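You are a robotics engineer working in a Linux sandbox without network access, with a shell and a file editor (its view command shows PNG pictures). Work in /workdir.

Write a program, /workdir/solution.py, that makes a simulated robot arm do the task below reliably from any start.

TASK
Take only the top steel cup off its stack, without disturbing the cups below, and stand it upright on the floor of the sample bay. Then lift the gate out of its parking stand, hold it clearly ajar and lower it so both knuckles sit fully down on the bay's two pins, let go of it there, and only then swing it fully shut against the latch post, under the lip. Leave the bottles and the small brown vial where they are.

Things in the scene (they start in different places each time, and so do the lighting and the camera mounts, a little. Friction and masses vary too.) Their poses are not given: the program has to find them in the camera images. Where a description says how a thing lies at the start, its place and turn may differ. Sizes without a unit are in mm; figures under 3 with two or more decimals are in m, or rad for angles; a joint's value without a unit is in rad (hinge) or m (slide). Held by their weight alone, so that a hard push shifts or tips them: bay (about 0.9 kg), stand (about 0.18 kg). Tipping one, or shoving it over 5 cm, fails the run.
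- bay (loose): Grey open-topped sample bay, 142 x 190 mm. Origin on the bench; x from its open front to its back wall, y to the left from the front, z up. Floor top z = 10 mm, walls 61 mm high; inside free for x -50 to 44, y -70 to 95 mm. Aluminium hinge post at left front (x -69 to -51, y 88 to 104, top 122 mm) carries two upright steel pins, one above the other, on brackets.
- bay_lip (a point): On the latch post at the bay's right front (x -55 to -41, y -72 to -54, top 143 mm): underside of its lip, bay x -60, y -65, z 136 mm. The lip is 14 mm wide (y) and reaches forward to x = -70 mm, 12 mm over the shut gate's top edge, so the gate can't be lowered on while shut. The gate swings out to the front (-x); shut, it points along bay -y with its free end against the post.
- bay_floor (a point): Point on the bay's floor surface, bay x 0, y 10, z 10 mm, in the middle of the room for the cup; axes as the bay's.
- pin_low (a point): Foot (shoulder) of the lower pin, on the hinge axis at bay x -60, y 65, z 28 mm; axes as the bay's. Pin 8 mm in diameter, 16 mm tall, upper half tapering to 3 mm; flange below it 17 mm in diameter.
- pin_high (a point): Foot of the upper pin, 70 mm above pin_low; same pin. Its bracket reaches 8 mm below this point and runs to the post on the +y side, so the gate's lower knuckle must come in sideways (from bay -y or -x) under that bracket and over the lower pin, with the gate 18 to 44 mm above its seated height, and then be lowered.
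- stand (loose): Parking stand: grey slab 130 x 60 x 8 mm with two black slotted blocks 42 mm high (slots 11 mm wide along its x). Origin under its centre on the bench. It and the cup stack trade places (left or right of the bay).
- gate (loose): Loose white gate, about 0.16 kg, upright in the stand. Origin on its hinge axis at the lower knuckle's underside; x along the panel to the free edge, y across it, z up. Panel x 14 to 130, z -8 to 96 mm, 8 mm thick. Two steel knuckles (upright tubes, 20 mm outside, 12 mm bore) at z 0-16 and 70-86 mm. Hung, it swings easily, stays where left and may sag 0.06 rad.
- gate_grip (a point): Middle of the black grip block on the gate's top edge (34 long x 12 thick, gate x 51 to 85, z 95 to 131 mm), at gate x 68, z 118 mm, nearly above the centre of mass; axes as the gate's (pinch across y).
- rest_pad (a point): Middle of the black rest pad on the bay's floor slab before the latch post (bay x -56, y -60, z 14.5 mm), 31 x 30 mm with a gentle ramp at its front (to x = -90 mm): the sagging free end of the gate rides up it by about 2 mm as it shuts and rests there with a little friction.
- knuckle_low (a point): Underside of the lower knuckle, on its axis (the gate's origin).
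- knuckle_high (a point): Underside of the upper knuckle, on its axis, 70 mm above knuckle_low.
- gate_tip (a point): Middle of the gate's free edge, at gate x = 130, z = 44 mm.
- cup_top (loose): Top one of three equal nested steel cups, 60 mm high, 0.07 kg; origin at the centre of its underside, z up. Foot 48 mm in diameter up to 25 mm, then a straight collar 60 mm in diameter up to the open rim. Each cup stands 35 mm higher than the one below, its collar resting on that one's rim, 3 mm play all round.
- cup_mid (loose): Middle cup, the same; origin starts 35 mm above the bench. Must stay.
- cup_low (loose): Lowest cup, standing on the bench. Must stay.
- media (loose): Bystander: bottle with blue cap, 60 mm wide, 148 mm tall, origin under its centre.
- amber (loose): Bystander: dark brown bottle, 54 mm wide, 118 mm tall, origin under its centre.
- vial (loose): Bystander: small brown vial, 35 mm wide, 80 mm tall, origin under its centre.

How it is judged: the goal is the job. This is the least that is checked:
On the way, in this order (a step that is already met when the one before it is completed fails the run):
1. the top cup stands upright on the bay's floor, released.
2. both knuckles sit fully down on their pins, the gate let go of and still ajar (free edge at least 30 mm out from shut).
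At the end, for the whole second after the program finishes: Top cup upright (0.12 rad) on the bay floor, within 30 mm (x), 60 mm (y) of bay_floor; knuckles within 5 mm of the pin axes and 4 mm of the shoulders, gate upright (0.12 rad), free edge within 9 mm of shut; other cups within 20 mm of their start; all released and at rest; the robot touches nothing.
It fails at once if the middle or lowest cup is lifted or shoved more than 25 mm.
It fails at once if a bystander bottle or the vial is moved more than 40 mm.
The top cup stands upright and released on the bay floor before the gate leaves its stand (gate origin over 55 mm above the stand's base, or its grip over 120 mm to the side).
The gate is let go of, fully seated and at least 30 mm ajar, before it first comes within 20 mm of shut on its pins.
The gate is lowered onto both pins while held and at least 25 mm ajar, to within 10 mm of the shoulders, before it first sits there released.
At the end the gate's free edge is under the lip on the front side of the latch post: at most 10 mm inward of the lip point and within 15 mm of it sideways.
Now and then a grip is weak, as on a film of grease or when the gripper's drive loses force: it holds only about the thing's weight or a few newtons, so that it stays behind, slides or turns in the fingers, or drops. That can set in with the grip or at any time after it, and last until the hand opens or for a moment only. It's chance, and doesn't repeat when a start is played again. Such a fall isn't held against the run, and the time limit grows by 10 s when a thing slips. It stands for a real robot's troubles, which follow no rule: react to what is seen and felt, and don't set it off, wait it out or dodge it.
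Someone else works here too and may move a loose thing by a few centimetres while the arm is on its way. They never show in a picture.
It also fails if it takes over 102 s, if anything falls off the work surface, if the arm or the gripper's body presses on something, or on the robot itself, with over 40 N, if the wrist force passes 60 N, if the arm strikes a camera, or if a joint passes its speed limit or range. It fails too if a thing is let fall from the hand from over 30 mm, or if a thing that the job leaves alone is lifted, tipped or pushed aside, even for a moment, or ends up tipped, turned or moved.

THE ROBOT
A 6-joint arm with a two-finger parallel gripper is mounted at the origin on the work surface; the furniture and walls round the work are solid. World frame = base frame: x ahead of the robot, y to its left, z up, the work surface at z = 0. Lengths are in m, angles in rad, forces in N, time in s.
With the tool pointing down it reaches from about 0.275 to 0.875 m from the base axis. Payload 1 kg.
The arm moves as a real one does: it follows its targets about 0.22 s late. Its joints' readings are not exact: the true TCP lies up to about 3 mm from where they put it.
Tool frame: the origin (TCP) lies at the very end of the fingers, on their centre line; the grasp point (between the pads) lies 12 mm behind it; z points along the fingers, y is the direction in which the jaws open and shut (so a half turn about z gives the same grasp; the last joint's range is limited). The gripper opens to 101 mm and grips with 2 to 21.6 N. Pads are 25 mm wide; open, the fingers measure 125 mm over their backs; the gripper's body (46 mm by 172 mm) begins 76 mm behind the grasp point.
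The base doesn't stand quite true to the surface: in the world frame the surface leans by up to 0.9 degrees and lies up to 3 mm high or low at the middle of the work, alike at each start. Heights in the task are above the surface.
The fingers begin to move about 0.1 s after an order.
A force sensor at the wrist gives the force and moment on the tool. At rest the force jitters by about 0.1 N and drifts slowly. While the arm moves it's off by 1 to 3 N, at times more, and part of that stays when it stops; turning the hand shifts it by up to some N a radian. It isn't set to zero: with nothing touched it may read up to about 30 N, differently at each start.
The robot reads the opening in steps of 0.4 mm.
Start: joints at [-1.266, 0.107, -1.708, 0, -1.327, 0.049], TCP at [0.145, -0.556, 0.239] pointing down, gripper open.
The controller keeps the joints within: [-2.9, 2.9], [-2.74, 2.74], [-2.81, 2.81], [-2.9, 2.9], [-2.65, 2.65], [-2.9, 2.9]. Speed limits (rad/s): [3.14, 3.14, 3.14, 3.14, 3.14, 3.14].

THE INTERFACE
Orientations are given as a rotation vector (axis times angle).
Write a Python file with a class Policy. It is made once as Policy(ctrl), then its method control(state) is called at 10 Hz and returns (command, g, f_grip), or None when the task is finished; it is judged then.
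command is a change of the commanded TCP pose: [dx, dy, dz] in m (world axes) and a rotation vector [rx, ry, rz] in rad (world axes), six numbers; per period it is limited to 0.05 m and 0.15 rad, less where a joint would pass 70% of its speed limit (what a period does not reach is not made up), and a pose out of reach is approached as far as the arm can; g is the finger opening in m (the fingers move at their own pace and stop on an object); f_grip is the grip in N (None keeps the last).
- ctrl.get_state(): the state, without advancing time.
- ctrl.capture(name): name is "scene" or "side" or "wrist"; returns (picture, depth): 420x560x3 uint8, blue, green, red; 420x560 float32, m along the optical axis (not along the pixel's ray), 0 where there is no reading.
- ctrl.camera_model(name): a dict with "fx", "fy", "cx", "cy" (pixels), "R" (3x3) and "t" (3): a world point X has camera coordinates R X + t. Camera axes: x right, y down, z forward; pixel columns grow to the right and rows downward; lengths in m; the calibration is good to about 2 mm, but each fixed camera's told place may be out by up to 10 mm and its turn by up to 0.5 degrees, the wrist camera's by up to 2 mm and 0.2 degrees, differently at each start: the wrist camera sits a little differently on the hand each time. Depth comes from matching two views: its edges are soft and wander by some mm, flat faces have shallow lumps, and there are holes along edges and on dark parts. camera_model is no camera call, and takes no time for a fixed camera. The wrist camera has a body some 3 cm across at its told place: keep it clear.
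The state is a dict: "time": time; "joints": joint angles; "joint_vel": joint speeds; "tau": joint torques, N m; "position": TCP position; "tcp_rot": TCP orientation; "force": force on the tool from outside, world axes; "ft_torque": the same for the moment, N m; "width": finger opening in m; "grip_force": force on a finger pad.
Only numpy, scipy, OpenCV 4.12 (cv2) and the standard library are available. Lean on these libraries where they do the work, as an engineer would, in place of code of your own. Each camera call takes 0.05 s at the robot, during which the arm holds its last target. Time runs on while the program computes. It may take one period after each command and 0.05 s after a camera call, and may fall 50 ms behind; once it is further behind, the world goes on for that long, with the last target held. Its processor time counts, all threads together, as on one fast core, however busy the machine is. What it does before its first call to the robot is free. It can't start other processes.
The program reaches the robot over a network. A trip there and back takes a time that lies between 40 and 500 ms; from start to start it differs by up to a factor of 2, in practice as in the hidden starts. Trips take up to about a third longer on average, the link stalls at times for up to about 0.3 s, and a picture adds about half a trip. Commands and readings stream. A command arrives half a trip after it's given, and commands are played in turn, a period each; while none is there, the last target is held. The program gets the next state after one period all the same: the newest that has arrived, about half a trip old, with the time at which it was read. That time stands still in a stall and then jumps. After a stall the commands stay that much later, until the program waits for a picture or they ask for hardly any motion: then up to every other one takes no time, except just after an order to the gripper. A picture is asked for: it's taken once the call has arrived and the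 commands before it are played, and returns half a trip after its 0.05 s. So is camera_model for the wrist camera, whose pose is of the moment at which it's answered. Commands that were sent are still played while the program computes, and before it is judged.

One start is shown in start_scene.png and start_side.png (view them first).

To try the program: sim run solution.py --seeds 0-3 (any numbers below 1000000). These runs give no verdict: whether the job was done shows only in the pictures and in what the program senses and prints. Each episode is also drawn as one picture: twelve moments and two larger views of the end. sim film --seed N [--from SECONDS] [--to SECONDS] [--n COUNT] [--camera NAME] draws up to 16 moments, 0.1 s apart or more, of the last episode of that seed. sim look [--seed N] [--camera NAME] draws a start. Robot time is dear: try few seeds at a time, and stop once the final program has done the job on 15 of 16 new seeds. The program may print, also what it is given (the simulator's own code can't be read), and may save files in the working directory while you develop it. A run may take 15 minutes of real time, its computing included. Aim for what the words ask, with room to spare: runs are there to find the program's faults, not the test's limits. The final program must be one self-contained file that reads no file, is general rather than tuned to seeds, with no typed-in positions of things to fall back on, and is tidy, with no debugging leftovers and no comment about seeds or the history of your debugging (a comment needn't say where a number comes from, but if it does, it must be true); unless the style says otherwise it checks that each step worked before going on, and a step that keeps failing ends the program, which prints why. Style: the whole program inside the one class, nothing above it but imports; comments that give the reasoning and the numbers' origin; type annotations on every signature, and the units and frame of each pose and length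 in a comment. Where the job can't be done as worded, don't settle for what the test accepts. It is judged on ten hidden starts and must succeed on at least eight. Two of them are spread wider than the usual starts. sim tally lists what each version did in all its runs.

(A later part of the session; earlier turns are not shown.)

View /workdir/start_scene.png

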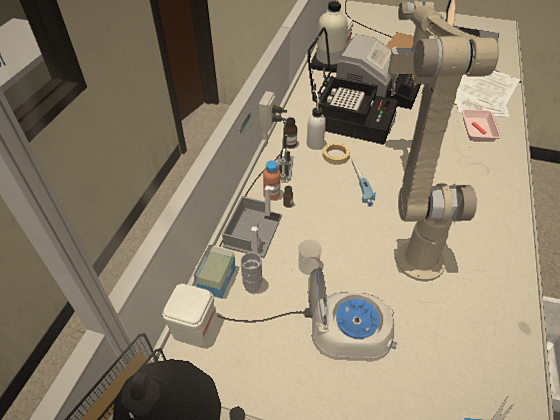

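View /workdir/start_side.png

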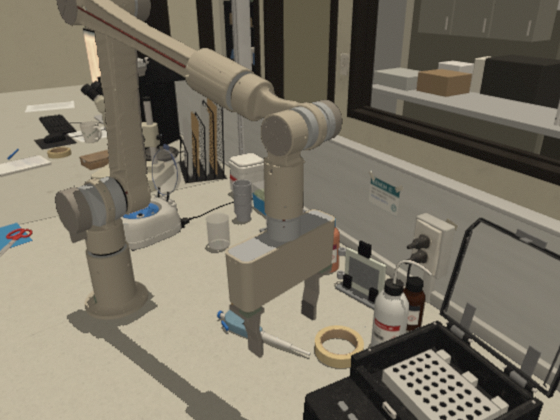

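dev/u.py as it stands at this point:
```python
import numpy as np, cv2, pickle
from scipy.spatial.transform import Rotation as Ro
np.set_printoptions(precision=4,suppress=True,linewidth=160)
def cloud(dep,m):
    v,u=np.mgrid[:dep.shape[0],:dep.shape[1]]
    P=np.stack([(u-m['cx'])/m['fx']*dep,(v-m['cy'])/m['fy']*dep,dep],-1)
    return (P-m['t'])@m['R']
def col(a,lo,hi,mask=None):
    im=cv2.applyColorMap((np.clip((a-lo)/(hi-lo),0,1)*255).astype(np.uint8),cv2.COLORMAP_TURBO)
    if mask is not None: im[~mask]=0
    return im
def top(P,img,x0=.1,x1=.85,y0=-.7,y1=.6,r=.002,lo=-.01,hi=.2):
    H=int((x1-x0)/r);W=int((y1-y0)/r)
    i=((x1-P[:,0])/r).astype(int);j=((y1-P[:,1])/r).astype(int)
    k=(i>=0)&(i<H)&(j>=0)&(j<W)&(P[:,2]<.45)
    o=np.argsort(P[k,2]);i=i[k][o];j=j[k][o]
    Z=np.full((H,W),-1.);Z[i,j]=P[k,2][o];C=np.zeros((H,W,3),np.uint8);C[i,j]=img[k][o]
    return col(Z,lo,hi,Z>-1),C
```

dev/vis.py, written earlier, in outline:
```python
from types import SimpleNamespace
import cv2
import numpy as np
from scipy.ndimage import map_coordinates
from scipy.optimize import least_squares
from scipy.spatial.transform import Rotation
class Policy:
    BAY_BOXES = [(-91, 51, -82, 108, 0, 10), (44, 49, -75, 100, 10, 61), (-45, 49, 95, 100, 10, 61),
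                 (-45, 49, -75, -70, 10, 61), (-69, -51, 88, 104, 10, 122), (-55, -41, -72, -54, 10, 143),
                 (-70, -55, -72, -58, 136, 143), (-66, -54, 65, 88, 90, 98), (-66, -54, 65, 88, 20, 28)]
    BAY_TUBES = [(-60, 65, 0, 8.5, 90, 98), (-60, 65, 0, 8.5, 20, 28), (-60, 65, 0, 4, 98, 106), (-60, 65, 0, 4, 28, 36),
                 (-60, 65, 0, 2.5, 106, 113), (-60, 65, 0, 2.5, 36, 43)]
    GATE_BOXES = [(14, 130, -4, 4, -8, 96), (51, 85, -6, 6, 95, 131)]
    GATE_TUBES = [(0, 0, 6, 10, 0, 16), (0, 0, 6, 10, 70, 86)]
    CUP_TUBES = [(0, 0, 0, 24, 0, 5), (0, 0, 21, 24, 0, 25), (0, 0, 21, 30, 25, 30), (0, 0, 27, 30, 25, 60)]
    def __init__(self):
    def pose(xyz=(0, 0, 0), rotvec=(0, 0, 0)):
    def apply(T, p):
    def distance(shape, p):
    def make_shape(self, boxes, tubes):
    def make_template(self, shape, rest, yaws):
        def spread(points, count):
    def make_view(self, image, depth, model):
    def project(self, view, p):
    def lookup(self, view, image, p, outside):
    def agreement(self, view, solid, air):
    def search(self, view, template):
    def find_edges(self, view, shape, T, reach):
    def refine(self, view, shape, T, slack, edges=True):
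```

```bash
cd /workdir/dev; cat > a7.py <<'E'
from u import *
import sys
from vis import Policy
S=Policy()
log,pics,fits=pickle.load(open(f'../data/r2616020.pkl','rb'))
out=[]
for i in (10,13,14):
    p=pics[i];C=np.linalg.inv(p['tcp']@p['mount']);v=S.make_view(p['image'],p['depth'],dict(p['lens'],R=C[:3,:3],t=C[:3,3]))
    f=lambda a:cv2.resize(a[20:380,180:420],None,fx=3,fy=3,interpolation=0)
    e=cv2.Canny(p['image'],20,50)>0
    a=col(v.height,0,.19,p['depth']>0);a[e]=255
    out.append(np.vstack([f(a),f(col(v.height,0,.19,v.sound))]))
cv2.imwrite('../pics/a.png',np.hstack(out))
for st,T,o in log:
    if 13<st['time']<22.5 or 29.5<st['time']<48: print(f"{st['time']:.2f}",((st['position']-T[:3,3])*1e3).round(1),T[2,3].round(4),st['force'].round(1),st['ft_torque'].round(2),round(st['width']*1e3,1),round(st['grip_force'],1))
E
python3 a7.py
```

View /workdir/pics/a.png

```text
13.03 [-0.2 -0.1 20.1] 0.104 [  5.    6.8 -13.7] [ 0.3  -0.02  0.08] 100.6 0.0
13.12 [-0.1 -0.1 13.2] 0.104 [  3.9   8.7 -13.2] [ 0.3  -0.03  0.09] 100.6 0.0
13.22 [-0.4  0.2  5.9] 0.104 [  4.3   7.6 -13.9] [ 0.29 -0.04  0.08] 100.6 0.0
13.32 [-0.5  0.3  2.6] 0.104 [  4.5   7.4 -13.9] [ 0.3  -0.02  0.08] 100.6 0.0
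13.42 [ 0.1 -0.1  1.5] 0.104 [  4.3   8.4 -13.4] [ 0.31 -0.02  0.08] 100.6 0.0
13.52 [ 0.3 -0.2  1. ] 0.104 [  3.9   8.7 -13.3] [ 0.31 -0.01  0.08] 92.9 0.0
13.62 [ 0.2 -0.1  0.6] 0.104 [  4.    8.1 -13.7] [ 0.31 -0.01  0.09] 78.2 0.0
13.72 [ 0.2 -0.1  0.4] 0.104 [  3.9   8.  -13.6] [ 0.3  -0.02  0.08] 63.9 0.0
13.82 [ 0.1 -0.1 -2.2] 0.1065 [  4.3   8.1 -13.1] [ 0.3  -0.    0.08] 58.4 21.6
13.92 [ 0.1 -0.1 -7.2] 0.1115 [  4.1   8.2 -13.2] [0.32 0.01 0.08] 58.4 21.6
14.03 [  0.1  -0.1 -12.2] 0.1165 [  4.3   8.2 -13.1] [ 0.32 -0.    0.08] 58.4 21.6
14.12 [ -0.    0.  -14.7] 0.119 [  4.6   8.1 -13.7] [ 0.29 -0.07  0.08] 58.4 21.6
14.22 [ -1.8   1.2 -14. ] 0.119 [  4.4   8.1 -14.6] [0.32 0.   0.07] 58.4 21.6
14.32 [-1.4  0.9 -9.4] 0.119 [  4.6   8.5 -14.6] [ 0.3  -0.01  0.08] 58.4 21.6
14.42 [-0.   0.1 -4.4] 0.119 [  5.2   7.9 -13.9] [ 0.29 -0.04  0.08] 58.4 21.6
14.53 [ 0.1 -0.  -1.6] 0.119 [  4.9   8.2 -13.7] [ 0.3  -0.02  0.08] 58.4 21.6
14.63 [-0.2  0.2 -4.4] 0.1224 [  4.5   7.6 -14.5] [ 0.3  -0.01  0.08] 58.4 21.6
14.92 [ -0.1   0.1 -10.3] 0.129 [  4.7   7.8 -14.6] [ 0.29 -0.03  0.08] 58.4 21.6
15.03 [ -0.1   0.1 -16.7] 0.1357 [  4.4   7.8 -14.6] [ 0.31 -0.02  0.09] 58.4 21.6
15.12 [ -0.4   0.3 -18.6] 0.139 [  3.9   8.3 -14.4] [ 0.31 -0.01  0.09] 58.4 21.6
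15.22 [ -0.3   0.2 -19.4] 0.1439 [  4.7   8.5 -14.2] [ 0.3  -0.03  0.08] 58.4 21.6
15.32 [  0.2  -0.1 -28.2] 0.1584 [  3.8   8.3 -14.9] [ 0.31 -0.02  0.07] 58.4 21.6
15.43 [  0.   -2.9 -44.8] 0.1798 [  5.4   8.1 -13.9] [ 0.31 -0.04  0.08] 58.4 21.6
15.53 [ -2.1 -12.6 -59.6] 0.1987 [  4.2   7.8 -14.9] [ 0.3  -0.02  0.08] 58.4 21.6
15.62 [ -6.  -31.7 -62.3] 0.2078 [  6.6   7.9 -14.1] [ 0.31 -0.05  0.09] 58.4 21.6
15.71 [ -9.9 -57.9 -51.9] 0.21 [  5.8   7.7 -13.2] [ 0.29 -0.03  0.08] 58.4 21.6
15.83 [-11.9 -81.9 -29. ] 0.21 [  6.1   8.1 -13.7] [ 0.23 -0.01  0.08] 58.4 21.6
15.91 [ -14.5 -102.7  -17.1] 0.21 [  6.4   8.5 -15.1] [ 0.25 -0.02  0.09] 58.4 21.6
16.02 [ -14.6 -111.1   -4.5] 0.21 [  6.3   5.4 -13.5] [ 0.25 -0.09  0.09] 58.4 21.6
16.13 [ -14.7 -113.8    0.7] 0.21 [  7.6   7.  -15.3] [ 0.29 -0.09  0.09] 58.4 21.6
16.23 [ -15.6 -117.8    2.2] 0.21 [  8.3   6.1 -15.1] [ 0.29 -0.11  0.1 ] 58.4 21.6
16.32 [ -15.5 -118.7    3.2] 0.21 [  9.7   6.  -14.1] [ 0.3  -0.14  0.09] 58.4 21.6
16.40 [ -16.6 -126.1    3.6] 0.21 [  5.9   4.1 -12.8] [ 0.29 -0.16  0.09] 58.4 21.6
16.52 [ -15.9 -121.5    3.8] 0.21 [  8.5   7.4 -13.1] [ 0.26 -0.2   0.09] 58.4 21.6
16.63 [ -15.1 -116.8    3.9] 0.21 [ 10.8   5.1 -14.6] [ 0.28 -0.24  0.1 ] 58.4 21.6
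16.73 [ -18.7 -112.6    3.9] 0.21 [ 10.6   5.8 -13.5] [ 0.24 -0.27  0.1 ] 58.4 21.6
16.82 [ -30.2 -101.9    3.9] 0.21 [ 12.    4.7 -12. ] [ 0.22 -0.3   0.1 ] 58.4 21.6
16.92 [-45.9 -81.5   3.7] 0.21 [ 10.7   2.  -15.7] [ 0.21 -0.3   0.1 ] 58.4 21.6
17.02 [-54.5 -55.    3.4] 0.21 [ 10.2   1.2 -13.2] [ 0.21 -0.3   0.1 ] 58.4 21.6
17.12 [-50.  -32.2   3.6] 0.21 [ 11.1   2.3 -11.7] [ 0.21 -0.33  0.1 ] 58.4 21.6
17.23 [-34.2 -14.4   3.6] 0.21 [ 12.1  -0.6 -14.4] [ 0.18 -0.36  0.1 ] 58.4 21.6
17.32 [-22.2  -7.4   3.2] 0.21 [ 10.8   0.1 -14.2] [ 0.16 -0.38  0.1 ] 58.4 21.6
17.43 [-10.4  -2.9   2.5] 0.21 [ 10.9  -0.1 -15.3] [ 0.13 -0.4   0.1 ] 58.4 21.6
17.52 [-4.8 -1.5  1.4] 0.21 [ 11.4   0.2 -15.5] [ 0.11 -0.39  0.11] 58.4 21.6
17.62 [-2.5 -0.9  0.6] 0.21 [ 11.4  -0.1 -15. ] [ 0.12 -0.38  0.1 ] 58.4 21.6
17.72 [-2.  -0.1  2.5] 0.2079 [ 10.3   0.  -14.6] [ 0.13 -0.37  0.11] 58.4 21.6
18.16 [-2.5  1.5  8.6] 0.2015 [ 11.1  -0.5 -14.2] [ 0.13 -0.37  0.11] 58.4 21.6
18.25 [-4.1  2.6 19.6] 0.1904 [ 10.8  -0.7 -14.1] [ 0.13 -0.36  0.11] 58.4 21.6
18.35 [-4.3  3.2 32.7] 0.1767 [ 11.3  -0.9 -13.8] [ 0.11 -0.36  0.11] 58.4 21.6
18.38 [-4.   3.2 46.3] 0.1627 [ 11.3  -0.4 -13.2] [ 0.11 -0.37  0.1 ] 58.4 21.6
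18.55 [-1.   2.2 52.3] 0.1487 [ 10.7  -0.5 -13. ] [ 0.12 -0.39  0.1 ] 58.4 21.6
18.66 [-1.3  1.3 58. ] 0.1347 [ 11.3  -0.6 -15. ] [ 0.13 -0.35  0.1 ] 58.4 21.6
18.75 [ 0.4  0.7 64.7] 0.1207 [ 11.5  -1.3 -12.8] [ 0.11 -0.39  0.11] 58.4 21.6
18.86 [ 0.2  0.3 65.3] 0.1067 [ 11.6   1.  -14.5] [ 0.1  -0.38  0.11] 58.4 21.6
18.95 [-0.2  0.1 66.7] 0.0927 [ 11.5   0.2 -15. ] [ 0.11 -0.38  0.11] 58.4 21.6
19.05 [ 0.1  0.1 67.4] 0.0787 [ 11.1  -1.5 -14. ] [ 0.11 -0.39  0.11] 58.4 21.6
19.13 [ 0.3  0.  67.7] 0.067 [ 10.3  -2.  -14. ] [ 0.11 -0.38  0.11] 58.4 21.6
19.24 [ 0.3  0.  59.6] 0.06 [  9.4  -0.5 -13.8] [ 0.11 -0.36  0.11] 58.4 21.6
19.35 [ 0.4  0.  47. ] 0.0577 [ 11.2  -1.7 -16.2] [ 0.11 -0.37  0.11] 58.4 21.6
19.43 [ 0.4  0.  36.6] 0.0565 [ 10.8  -0.3 -14.3] [ 0.11 -0.38  0.11] 58.4 21.6
19.55 [-0.  -0.  23.9] 0.0541 [ 11.4  -1.  -15.3] [ 0.13 -0.38  0.11] 58.4 21.6
19.63 [-0.4 -0.1 17.9] 0.0517 [ 10.7   0.3 -14.4] [ 0.12 -0.37  0.11] 58.4 21.6
19.75 [-0.2 -0.1 13.3] 0.0493 [ 10.6  -1.  -14.3] [ 0.12 -0.38  0.1 ] 58.4 21.6
19.83 [ 0.3 -0.  13.2] 0.0469 [ 10.8  -1.1 -14.7] [ 0.12 -0.37  0.11] 58.4 21.6
19.95 [ 0.7  0.  11.5] 0.0457 [ 11.   -1.4 -13.7] [ 0.12 -0.38  0.11] 58.4 21.6
20.05 [ 0.4 -0.   8.7] 0.0457 [ 11.   -1.  -14.7] [ 0.12 -0.37  0.1 ] 58.4 21.6
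20.15 [ 0.3 -0.   6.1] 0.0457 [ 11.6  -1.3 -13.7] [ 0.12 -0.38  0.1 ] 58.4 21.6
20.25 [ 0.2 -0.   3.6] 0.0457 [ 11.1  -0.8 -14.4] [ 0.12 -0.38  0.1 ] 58.4 21.6
20.35 [-0.1 -0.   1.6] 0.0457 [ 11.1  -1.  -14.3] [ 0.1  -0.37  0.11] 58.4 21.6
20.45 [-0.1 -0.   0.7] 0.0457 [ 11.4  -0.9 -14.2] [ 0.11 -0.39  0.11] 58.4 21.6
20.56 [ 0.1 -0.   0.5] 0.0457 [ 11.7  -1.  -14.2] [ 0.12 -0.4   0.12] 58.4 21.6
20.66 [ 0.1 -0.   0.3] 0.0457 [ 11.7  -1.  -14.5] [ 0.11 -0.39  0.11] 58.4 21.6
20.76 [ 0.1 -0.   0.2] 0.0457 [ 11.7  -0.9 -14. ] [ 0.11 -0.38  0.11] 60.0 0.0
20.85 [ 0.5 -0.   0.6] 0.0457 [ 11.5  -1.2 -13.1] [ 0.11 -0.4   0.1 ] 70.8 0.0
20.96 [ 0.2 -0.  -3. ] 0.0489 [ 11.5  -1.  -13.7] [ 0.11 -0.37  0.1 ] 78.9 0.0
21.04 [  0.2  -0.  -12.6] 0.0585 [ 11.2  -0.9 -13.6] [ 0.11 -0.37  0.11] 79.7 0.0
21.15 [  0.2  -0.  -28.7] 0.0746 [ 11.6  -0.7 -13.6] [ 0.12 -0.38  0.11] 80.1 0.0
21.24 [  0.1  -0.  -48.1] 0.0939 [ 11.4  -0.9 -13.6] [ 0.12 -0.38  0.1 ] 80.1 0.0
21.35 [ -1.1  -0.1 -66.5] 0.1132 [ 11.3  -0.9 -13.5] [ 0.11 -0.38  0.1 ] 80.1 0.0
21.46 [ -2.5  -0.2 -80.1] 0.1325 [ 10.5  -0.4 -14.8] [ 0.13 -0.36  0.11] 80.1 0.0
21.55 [ -1.7  -0.2 -88.3] 0.1518 [  9.4   0.4 -13.8] [ 0.11 -0.39  0.11] 80.1 0.0
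21.65 [ -0.1   0.  -90.8] 0.1711 [ 11.    1.2 -13.7] [ 0.12 -0.38  0.1 ] 80.1 0.0
21.75 [  0.5   0.1 -88.8] 0.1871 [ 11.5   1.3 -13.6] [ 0.13 -0.39  0.11] 80.1 0.0
21.85 [  0.6   0.1 -79.9] 0.1968 [ 13.5  -1.  -11.6] [ 0.12 -0.38  0.11] 80.1 0.0
21.94 [  0.6   0.1 -65.6] 0.2 [ 12.3   0.8 -12.2] [ 0.12 -0.37  0.1 ] 80.1 0.0
22.05 [  0.6   0.1 -45. ] 0.2 [ 10.9  -1.  -13.2] [ 0.12 -0.37  0.11] 80.1 0.0
22.14 [  0.9   0.1 -28.7] 0.2 [ 12.3  -0.2 -13.7] [ 0.11 -0.38  0.1 ] 80.1 0.0
22.15 [  0.9   0.1 -27.4] 0.2 [ 11.4  -0.5 -14.4] [ 0.12 -0.37  0.1 ] 80.1 0.0
22.35 [ 0.6  0.1 -6.4] 0.2 [ 11.    0.2 -13.6] [ 0.11 -0.38  0.11] 80.9 0.0
22.45 [-0.1  0.1 -3.5] 0.2 [ 11.4  -0.2 -13.4] [ 0.13 -0.38  0.1 ] 92.1 0.0
29.57 [ 3.5  0.5 18.7] 0.1495 [ -2.   -8.  -13.9] [-0.3  -0.09  0.09] 60.0 0.0
29.68 [ 1.6  0.1 24.8] 0.1405 [ -1.6  -8.  -14.5] [-0.31 -0.1   0.09] 60.0 0.0
29.78 [ 1.1  0.3 31.2] 0.1315 [ -1.8  -6.8 -12.7] [-0.3  -0.08  0.07] 60.0 0.0
29.88 [ 0.8  0.4 35.2] 0.1225 [ -1.1  -8.  -13.8] [-0.28 -0.09  0.07] 60.0 0.0
29.98 [ 0.3  0.1 31.8] 0.118 [ -0.5  -7.2 -14. ] [-0.31 -0.1   0.08] 60.0 0.0
30.08 [ 0.1 -0.  23.4] 0.118 [ -1.2  -8.2 -13.3] [-0.31 -0.09  0.08] 60.0 0.0
30.15 [ 0.1  0.  17.7] 0.118 [ -2.4  -8.2 -12.8] [-0.3  -0.09  0.07] 60.0 0.0
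30.15 [ 0.1  0.  17.7] 0.118 [ -2.4  -8.2 -12.8] [-0.3  -0.09  0.07] 60.0 0.0
30.39 [-0.4 -0.4  2.8] 0.118 [ -0.8  -7.9 -14.3] [-0.31 -0.09  0.08] 60.0 0.0
30.48 [0.1 0.  1.7] 0.118 [ -1.4  -8.2 -13.8] [-0.31 -0.1   0.08] 60.0 0.0
30.57 [0.3 0.2 1.1] 0.118 [ -1.2  -8.7 -13.7] [-0.32 -0.09  0.08] 51.1 0.0
30.68 [0.2 0.1 0.6] 0.118 [ -1.5  -8.2 -13.3] [-0.31 -0.09  0.09] 36.4 0.0
30.78 [0.3 0.1 0.5] 0.118 [ -1.3  -7.6 -13.1] [-0.31 -0.08  0.08] 22.1 0.0
30.87 [ 1.9  0.1 -1.9] 0.1205 [  1.9  -9.3 -14.6] [-0.59 -0.68 -0.03] 12.0 21.0
30.98 [-0.8  0.4 -7.4] 0.1255 [ -2.   -8.4 -13.7] [-0.36 -0.04  0.09] 12.0 21.5
31.07 [ -0.3   0.1 -12.4] 0.1305 [ -1.4  -8.6 -13.5] [-0.37 -0.15  0.08] 12.0 21.5
31.18 [ -0.5  -0.  -14.9] 0.133 [ -0.8  -7.9 -14.4] [-0.28 -0.21  0.09] 12.0 21.5
31.28 [ -2.3  -1.5 -14.2] 0.133 [ -1.1  -7.2 -16.7] [-0.32 -0.21  0.09] 12.0 21.5
31.37 [ -2.4  -1.5 -10.7] 0.133 [ -2.3  -8.4 -15.8] [-0.32 -0.08  0.08] 12.0 21.5
31.48 [-0.5 -0.1 -4.3] 0.133 [ -2.   -8.2 -14.1] [-0.32 -0.13  0.09] 12.0 21.5
31.57 [-0.3  0.2 -2. ] 0.133 [ -1.7  -8.1 -14.8] [-0.29 -0.07  0.09] 12.0 21.5
31.68 [-0.5 -0.2 -4.9] 0.1368 [ -1.5  -8.  -15.3] [-0.33 -0.09  0.09] 12.0 21.5
32.13 [ -0.1  -0.  -11.4] 0.1443 [ -1.4  -8.  -15.3] [-0.31 -0.1   0.09] 12.0 21.5
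32.23 [ -0.1  -0.1 -18.7] 0.1518 [ -1.4  -8.  -15.7] [-0.31 -0.09  0.08] 12.0 21.5
32.34 [ -0.4  -0.4 -24.5] 0.1593 [ -1.2  -8.4 -16.3] [-0.31 -0.09  0.09] 12.0 21.5
32.43 [ -0.3  -0.3 -24.3] 0.163 [ -1.9  -8.9 -15.6] [-0.34 -0.09  0.08] 12.0 21.5
32.53 [  0.1   0.1 -23.2] 0.1679 [ -1.3  -7.9 -15.6] [-0.31 -0.1   0.08] 12.0 21.5
32.63 [  0.1   0.1 -31.4] 0.1827 [ -0.8  -9.  -15. ] [-0.33 -0.08  0.08] 12.0 21.5
32.73 [  0.4   0.3 -50.3] 0.2072 [ -0.6  -7.7 -14.1] [-0.3  -0.1   0.07] 12.0 21.5
32.83 [ -0.1   1.  -73.8] 0.2357 [ -1.1  -8.6 -15.3] [-0.3  -0.08  0.08] 12.0 21.5
32.93 [ -2.1   6.9 -88.9] 0.2583 [ -1.6  -9.4 -16.8] [-0.33 -0.07  0.08] 12.0 21.5
33.03 [ -4.3  23.6 -86.7] 0.2711 [ -1.9  -8.1 -16.7] [-0.31 -0.08  0.08] 12.0 21.5
33.13 [ -6.9  49.3 -68.5] 0.275 [  0.2  -7.2 -17.3] [-0.28 -0.1   0.08] 12.0 21.5
33.23 [-10.1  76.9 -46.4] 0.275 [  1.2  -6.6 -16.2] [-0.27 -0.07  0.08] 12.0 21.5
33.34 [-12.4  97.  -22.4] 0.275 [ -0.5  -8.  -13.7] [-0.24 -0.06  0.09] 12.0 21.5
33.44 [-14.  109.7  -9.3] 0.275 [ -1.9  -7.6 -14.5] [-0.26 -0.03  0.07] 12.0 21.5
33.53 [-14.6 118.1  -2.8] 0.275 [ -2.9  -8.4 -13.5] [-0.27 -0.05  0.08] 12.0 21.5
33.63 [-15.2 120.9   0.3] 0.275 [ -0.2  -7.1 -15.2] [-0.29 -0.03  0.08] 12.0 21.5
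33.74 [-15.1 119.7   1.6] 0.275 [ -1.6  -8.3 -16.9] [-0.3  -0.02  0.07] 12.0 21.5
33.82 [-16.1 127.4   2.2] 0.275 [  1.1  -7.7 -13.6] [-0.3  -0.01  0.08] 12.0 21.5
33.93 [-14.7 117.9   2.5] 0.275 [ -1.9  -7.8 -14.5] [-0.3   0.01  0.07] 12.0 21.5
34.02 [-13.  105.9   2.6] 0.275 [ -4.3  -8.1 -12.7] [-0.29  0.03  0.07] 12.0 21.5
34.13 [-9.2 79.2  2.7] 0.275 [ -4.6  -7.5 -15.5] [-0.3   0.04  0.07] 12.0 21.5
34.23 [-5.5 51.8  2.7] 0.275 [ -4.1  -7.6 -15.7] [-0.33  0.05  0.06] 12.0 21.5
34.33 [-2.9 29.1  2.6] 0.275 [ -4.1  -5.8 -16.8] [-0.36  0.06  0.06] 12.0 21.5
34.39 [-1.8 19.3  2.5] 0.275 [ -6.2  -7.1 -16.3] [-0.36  0.07  0.06] 12.0 21.5
34.39 [-1.8 19.3  2.5] 0.275 [ -6.2  -7.1 -16.3] [-0.36  0.07  0.06] 12.0 21.5
34.63 [-0.1  2.8  1.7] 0.275 [ -4.9  -4.9 -15.4] [-0.28  0.07  0.06] 12.0 21.5
34.74 [-0.2  1.4  0.8] 0.275 [ -4.6  -4.7 -14.7] [-0.26  0.09  0.07] 12.0 21.5
34.83 [0.5 0.8 2.8] 0.2727 [ -4.7  -4.8 -15.2] [-0.27  0.08  0.07] 12.0 21.5
35.33 [ 1.8 -0.3  9.4] 0.2656 [ -4.8  -5.1 -15.4] [-0.26  0.08  0.06] 12.0 21.5
35.41 [ 3.2 -0.7 21.2] 0.2537 [ -4.8  -4.9 -15.4] [-0.27  0.08  0.07] 12.0 21.5
35.52 [ 3.8 -0.8 34.4] 0.2393 [ -4.5  -5.6 -14.5] [-0.27  0.08  0.07] 12.0 21.5
35.61 [ 3.4 -0.9 45.6] 0.2247 [ -5.1  -5.4 -14.7] [-0.27  0.09  0.07] 12.0 21.5
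35.72 [ 2.  -0.7 51.9] 0.2102 [ -5.3  -4.2 -15.4] [-0.26  0.11  0.07] 12.0 21.5
35.82 [ 1.3 -0.5 56.7] 0.1956 [ -4.4  -4.6 -16. ] [-0.28  0.1   0.07] 12.0 21.5
35.92 [ 0.8 -0.2 59.1] 0.1811 [ -5.   -5.3 -14.4] [-0.28  0.06  0.07] 12.0 21.5
36.01 [ 0.4 -0.1 58.5] 0.1689 [ -4.4  -5.5 -14.5] [-0.25  0.08  0.07] 12.0 21.5
36.12 [ 0.3 -0.  50.6] 0.1617 [ -5.5  -5.8 -14.8] [-0.27  0.07  0.07] 12.0 21.5
36.22 [ 0.4  0.  38.9] 0.1592 [ -5.9  -6.5 -15.9] [-0.26  0.05  0.06] 12.0 21.5
36.33 [ 0.1  0.  24.1] 0.1592 [ -4.2  -6.4 -16. ] [-0.26  0.07  0.07] 12.0 21.5
36.42 [-0.3 -0.  13.9] 0.1592 [ -5.9  -4.2 -16.3] [-0.26  0.08  0.07] 12.0 21.5
36.51 [-0.3 -0.1  7.2] 0.1592 [ -3.7  -5.6 -16.1] [-0.26  0.07  0.07] 12.0 21.5
36.61 [ 0.  -0.   3.5] 0.1592 [ -4.7  -4.9 -15.9] [-0.26  0.08  0.08] 12.0 21.5
36.72 [0.4 0.  1.9] 0.1592 [ -5.1  -5.2 -15.5] [-0.26  0.08  0.07] 12.0 21.5
36.81 [-2.3 -0.1  1.4] 0.1591 [ -4.9  -5.5 -15.3] [-0.26  0.08  0.07] 12.0 21.5
37.25 [-8.2 -0.3  0.5] 0.1589 [ -4.5  -5.4 -15.3] [-0.26  0.07  0.07] 12.0 21.5
37.35 [-13.6  -0.4   0.6] 0.1587 [ -4.8  -5.3 -14.9] [-0.27  0.08  0.08] 12.0 21.5
37.44 [-18.9  -0.5  -0.1] 0.1584 [ -4.9  -5.7 -15.6] [-0.28  0.1   0.07] 12.0 21.5
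37.55 [-20.9  -0.3  -0.3] 0.1582 [ -4.8  -6.2 -16.5] [-0.26  0.08  0.07] 12.0 21.5
37.63 [-19.2  -0.3   0.4] 0.1581 [ -5.2  -5.7 -15.8] [-0.28  0.07  0.07] 12.0 21.5
37.75 [-13.2  -0.2   0.2] 0.1581 [ -4.7  -5.7 -15.2] [-0.27  0.07  0.08] 12.0 21.5
37.83 [-9.3 -0.2  0. ] 0.1581 [ -5.   -4.6 -15.5] [-0.27  0.06  0.07] 12.0 21.5
37.94 [-4.2 -0.2 -0.1] 0.1581 [ -4.5  -5.3 -14.5] [-0.27  0.05  0.07] 12.0 21.5
38.04 [-2.  -0.1 -0.1] 0.1581 [ -5.   -4.9 -15.2] [-0.27  0.06  0.07] 12.0 21.5
38.15 [-1.1  0.1  1.9] 0.156 [ -4.9  -5.4 -15.5] [-0.28  0.06  0.07] 12.0 21.5
38.58 [-0.6  0.4  6.3] 0.1519 [ -4.4  -5.4 -15.5] [-0.29  0.06  0.07] 12.0 21.5
38.67 [-0.7  0.5  8.3] 0.1498 [ -4.6  -5.4 -15.6] [-0.29  0.07  0.07] 12.0 21.5
38.77 [-0.3  0.5  7.7] 0.1498 [ -4.   -5.5 -15.3] [-0.28  0.04  0.07] 12.0 21.5
38.81 [-0.2  0.5  7. ] 0.1498 [ -4.6  -5.3 -15.3] [-0.29  0.05  0.08] 12.0 21.5
38.98 [-0.3  0.1  2.2] 0.1498 [ -4.3  -4.6 -15.4] [-0.27  0.04  0.07] 12.0 21.5
39.08 [-0.2  0.   0.6] 0.1498 [ -4.9  -4.6 -15.2] [-0.25  0.04  0.07] 12.0 21.5
39.17 [0.1 0.  1.4] 0.1488 [ -5.1  -4.4 -15.1] [-0.24  0.03  0.07] 12.0 21.5
39.29 [0.2 0.  3.2] 0.1469 [ -5.   -4.9 -15.2] [-0.24  0.02  0.08] 12.0 21.5
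39.38 [ 0.2 -0.   5. ] 0.1449 [ -4.8  -4.8 -15.1] [-0.25  0.03  0.07] 12.0 21.5
39.48 [0.3 0.  6.7] 0.143 [ -5.2  -4.8 -14.9] [-0.26  0.04  0.08] 12.0 21.5
39.59 [1.  0.1 8. ] 0.141 [ -4.6  -4.7 -15. ] [-0.25  0.02  0.07] 12.0 21.5
39.68 [1.4 0.1 8.8] 0.1391 [ -4.5  -4.5 -14.2] [-0.25  0.02  0.07] 12.0 21.5
39.78 [0.8 0.  8.4] 0.1371 [ -5.2  -5.7 -15.3] [-0.26  0.03  0.07] 12.0 21.5
39.89 [1.  0.1 8.2] 0.1352 [ -4.3  -5.1 -14.7] [-0.22 -0.06  0.05] 12.0 21.5
39.99 [1.3 0.2 8.5] 0.1332 [ -3.7  -4.7 -15.2] [-0.21 -0.15  0.04] 12.0 21.5
40.08 [1.6 0.2 8.7] 0.1313 [ -4.4  -5.2 -15.4] [-0.19 -0.23  0.03] 12.0 21.5
40.17 [1.8 0.2 8.1] 0.1303 [ -3.4  -4.5 -14.3] [-0.16 -0.33  0.01] 12.0 21.5
40.28 [2.  0.3 6. ] 0.1303 [ -3.   -4.2 -14.5] [-0.15 -0.48 -0.02] 12.0 21.6
40.37 [1.7 0.2 4.2] 0.1303 [ -3.   -4.5 -14.9] [-0.14 -0.51 -0.02] 12.0 21.6
40.49 [0.2 0.  1.5] 0.1303 [ -2.6  -5.  -15.1] [-0.18 -0.43 -0.01] 12.0 21.6
40.59 [ 0.1 -0.   0.6] 0.1303 [ -3.1  -4.6 -15. ] [-0.19 -0.43 -0.02] 12.0 21.6
40.68 [ 0.2 -0.   0.4] 0.1303 [ -2.9  -5.2 -14.6] [-0.18 -0.42 -0.  ] 12.0 21.6
40.78 [ 0.1 -0.   0.2] 0.1303 [ -3.1  -4.6 -14.9] [-0.17 -0.44 -0.01] 12.0 21.6
41.07 [ 0.1 -0.   0.1] 0.1303 [ -3.1  -4.7 -14.6] [-0.18 -0.44 -0.01] 12.0 21.6
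41.17 [-0.3 -0.1  0.1] 0.1303 [ -2.7  -4.2 -14.1] [-0.2  -0.16  0.08] 12.4 0.0
41.27 [-2.1 -0.4 -0.2] 0.1303 [ -4.8  -5.  -13.3] [-0.23  0.06  0.07] 22.8 0.0
41.35 [-1.8 -0.5 -0.1] 0.1303 [ -4.9  -5.4 -13.6] [-0.28  0.06  0.07] 34.4 0.0
41.46 [-1.  -0.4 -0.1] 0.1303 [ -4.2  -5.4 -14. ] [-0.26  0.01  0.08] 47.6 0.0
41.57 [-0.7 -0.3 -0.2] 0.1303 [ -4.4  -5.1 -13.2] [-0.24  0.02  0.07] 49.9 0.0
41.67 [-0.5 -0.2 -0.1] 0.1303 [ -4.5  -4.9 -13.5] [-0.24  0.02  0.07] 49.9 0.0
41.77 [-0.6 -0.2 -0.2] 0.1303 [ -5.1  -5.  -13.5] [-0.26  0.04  0.08] 49.9 0.0
41.86 [-0.4 -0.1 -0.1] 0.1303 [ -5.1  -5.1 -13.2] [-0.26  0.02  0.08] 49.9 0.0
41.98 [-0.5 -0.1 -0.3] 0.1303 [ -4.5  -5.1 -13.6] [-0.26  0.04  0.07] 49.9 0.0
42.08 [-1.6  1.  -0.1] 0.1302 [ -4.7  -4.8 -13.5] [-0.26  0.02  0.08] 49.9 0.0
42.44 [-4.1  3.3  0.3] 0.1301 [ -4.8  -5.4 -13.2] [-0.27  0.03  0.08] 49.9 0.0
42.54 [-6.7  5.6  0.5] 0.1299 [ -5.   -5.3 -13.4] [-0.26  0.04  0.08] 49.9 0.0
42.64 [-8.7  7.7  0.8] 0.1297 [ -4.6  -5.6 -13.5] [-0.25  0.04  0.08] 49.9 0.0
42.75 [-9.7  8.6  0.7] 0.1296 [ -4.8  -5.  -13.7] [-0.26  0.03  0.07] 49.9 0.0
42.85 [-9.   7.9  0.6] 0.1295 [ -4.3  -4.7 -13.3] [-0.24  0.03  0.07] 49.9 0.0
42.94 [-8.4  6.3  0.4] 0.1294 [ -5.2  -4.9 -14. ] [-0.27  0.04  0.08] 49.9 0.0
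43.04 [-9.2  4.7  0.3] 0.1294 [ -4.7  -4.7 -13.2] [-0.26  0.03  0.08] 49.9 0.0
43.14 [-10.5   3.4   0.3] 0.1293 [ -4.6  -4.9 -13.6] [-0.27  0.03  0.08] 49.9 0.0
43.23 [-12.1   2.7   0.3] 0.1292 [ -4.6  -5.4 -12.7] [-0.27  0.04  0.08] 49.9 0.0
43.34 [-13.    2.1   0.3] 0.1291 [ -5.   -5.5 -13.4] [-0.27  0.04  0.07] 49.9 0.0
43.45 [-13.2   1.4   0.3] 0.129 [ -4.2  -5.7 -13.8] [-0.29  0.03  0.09] 49.9 0.0
43.53 [-14.    0.8   0.2] 0.1289 [ -4.6  -6.1 -13.1] [-0.29  0.04  0.08] 49.9 0.0
43.65 [-13.6   0.1   0.1] 0.1288 [ -3.4  -6.6 -13.4] [-0.29  0.02  0.08] 49.9 0.0
43.74 [-13.8  -0.5   0.1] 0.1287 [ -4.   -6.5 -13.2] [-0.28  0.02  0.08] 49.9 0.0
43.84 [-13.8  -1.2   0. ] 0.1286 [ -4.   -7.3 -13.1] [-0.3  -0.02  0.09] 49.9 0.0
43.88 [-16.   -1.9   0.1] 0.1286 [ -2.2  -8.  -13.1] [-0.31 -0.03  0.08] 49.9 0.0
44.04 [-13.7  -2.5  -0.1] 0.1285 [ -2.5  -8.3 -12.8] [-0.32 -0.07  0.09] 49.9 0.0
44.14 [-13.2  -2.7  -0.2] 0.1284 [ -2.4  -6.5 -13.2] [-0.28 -0.07  0.08] 49.9 0.0
44.25 [-10.8  -2.5  -0.2] 0.1284 [ -1.1  -7.8 -13.7] [-0.31 -0.06  0.08] 49.9 0.0
44.34 [-8.2 -2.3 -0.2] 0.1284 [ -3.5  -7.9 -14.5] [-0.3  -0.05  0.08] 49.9 0.0
44.44 [-5.8 -1.8 -0.3] 0.1284 [ -2.9  -5.5 -13.2] [-0.25  0.06  0.07] 49.9 0.4
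44.54 [-3.4 -1.1 -0.4] 0.1284 [ -1.5  -7.9 -12.8] [-0.21  0.06  0.07] 49.9 0.4
44.64 [-1.8 -0.8 -0.4] 0.1284 [ -1.3  -9.3 -13.2] [-0.29 -0.    0.09] 49.9 0.2
44.73 [-0.5 -0.7 -0.4] 0.1284 [ -1.3  -8.3 -14.1] [-0.29 -0.09  0.07] 49.9 0.1
44.83 [-0.4 -0.6 -0.4] 0.1284 [ -1.4  -8.5 -13.7] [-0.32 -0.08  0.09] 49.9 0.1
44.94 [-0.9 -0.4 -0.3] 0.1284 [ -1.   -8.4 -14. ] [-0.34 -0.08  0.09] 49.9 0.1
45.33 [-1.2 -0.2 -0. ] 0.1284 [ -1.2  -8.8 -14. ] [-0.35 -0.09  0.09] 49.9 0.1
45.43 [-1.2 -0.1  0. ] 0.1284 [ -1.4  -9.1 -14.2] [-0.34 -0.09  0.09] 49.9 0.1
45.52 [-0.9 -0.1  0.1] 0.1284 [ -1.   -8.9 -14. ] [-0.35 -0.1   0.08] 49.9 0.1
45.56 [-1.4 -0.1  0.1] 0.1284 [ -1.3  -9.1 -13.9] [-0.35 -0.09  0.09] 49.9 0.1
46.08 [-1.2 -0.1  0.1] 0.1284 [ -1.2  -8.6 -13.6] [-0.36 -0.07  0.09] 49.9 0.1
46.19 [-1.2 -0.   0.1] 0.1284 [ -1.3  -8.8 -13.5] [-0.36 -0.06  0.09] 49.9 0.1
46.29 [-0.9 -0.   0.1] 0.1284 [ -1.   -8.7 -13.8] [-0.35 -0.07  0.1 ] 49.9 0.1
46.39 [-1.1 -0.   0. ] 0.1284 [ -1.5  -8.4 -13.5] [-0.35 -0.06  0.09] 49.9 0.1
46.73 [-1.2  0.   0. ] 0.1283 [ -1.2  -8.9 -13.5] [-0.36 -0.07  0.09] 49.9 0.1
46.85 [-1.2  0.   0. ] 0.1283 [ -1.3  -8.7 -13.6] [-0.36 -0.06  0.09] 49.9 0.1
46.95 [-0.9  0.   0. ] 0.1283 [ -1.3  -8.4 -14. ] [-0.36 -0.08  0.09] 49.9 0.1
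47.04 [ 1.5  0.2 -0.1] 0.1284 [ -1.3  -8.6 -13.6] [-0.35 -0.07  0.08] 49.9 0.1
47.42 [ 5.9  0.4 -0.2] 0.1285 [ -1.1  -8.3 -13.4] [-0.35 -0.07  0.09] 49.9 0.1
47.52 [ 9.9  0.5 -0.3] 0.1286 [ -1.2  -8.6 -13.6] [-0.34 -0.07  0.09] 49.9 0.1
47.62 [11.9  0.6 -0.2] 0.1287 [ -1.1  -8.6 -13.8] [-0.31 -0.12  0.08] 49.9 0.1
47.72 [ 9.9  0.6 -2. ] 0.1309 [ -0.8  -7.8 -13.5] [-0.31 -0.13  0.09] 49.9 0.0
47.82 [ 6.5  0.3 -8.7] 0.1377 [ -0.   -8.4 -13.7] [-0.31 -0.13  0.09] 49.9 0.0
47.92 [  3.3   0.  -20.1] 0.1489 [  0.4  -7.8 -13.8] [-0.31 -0.13  0.08] 49.9 0.0
```

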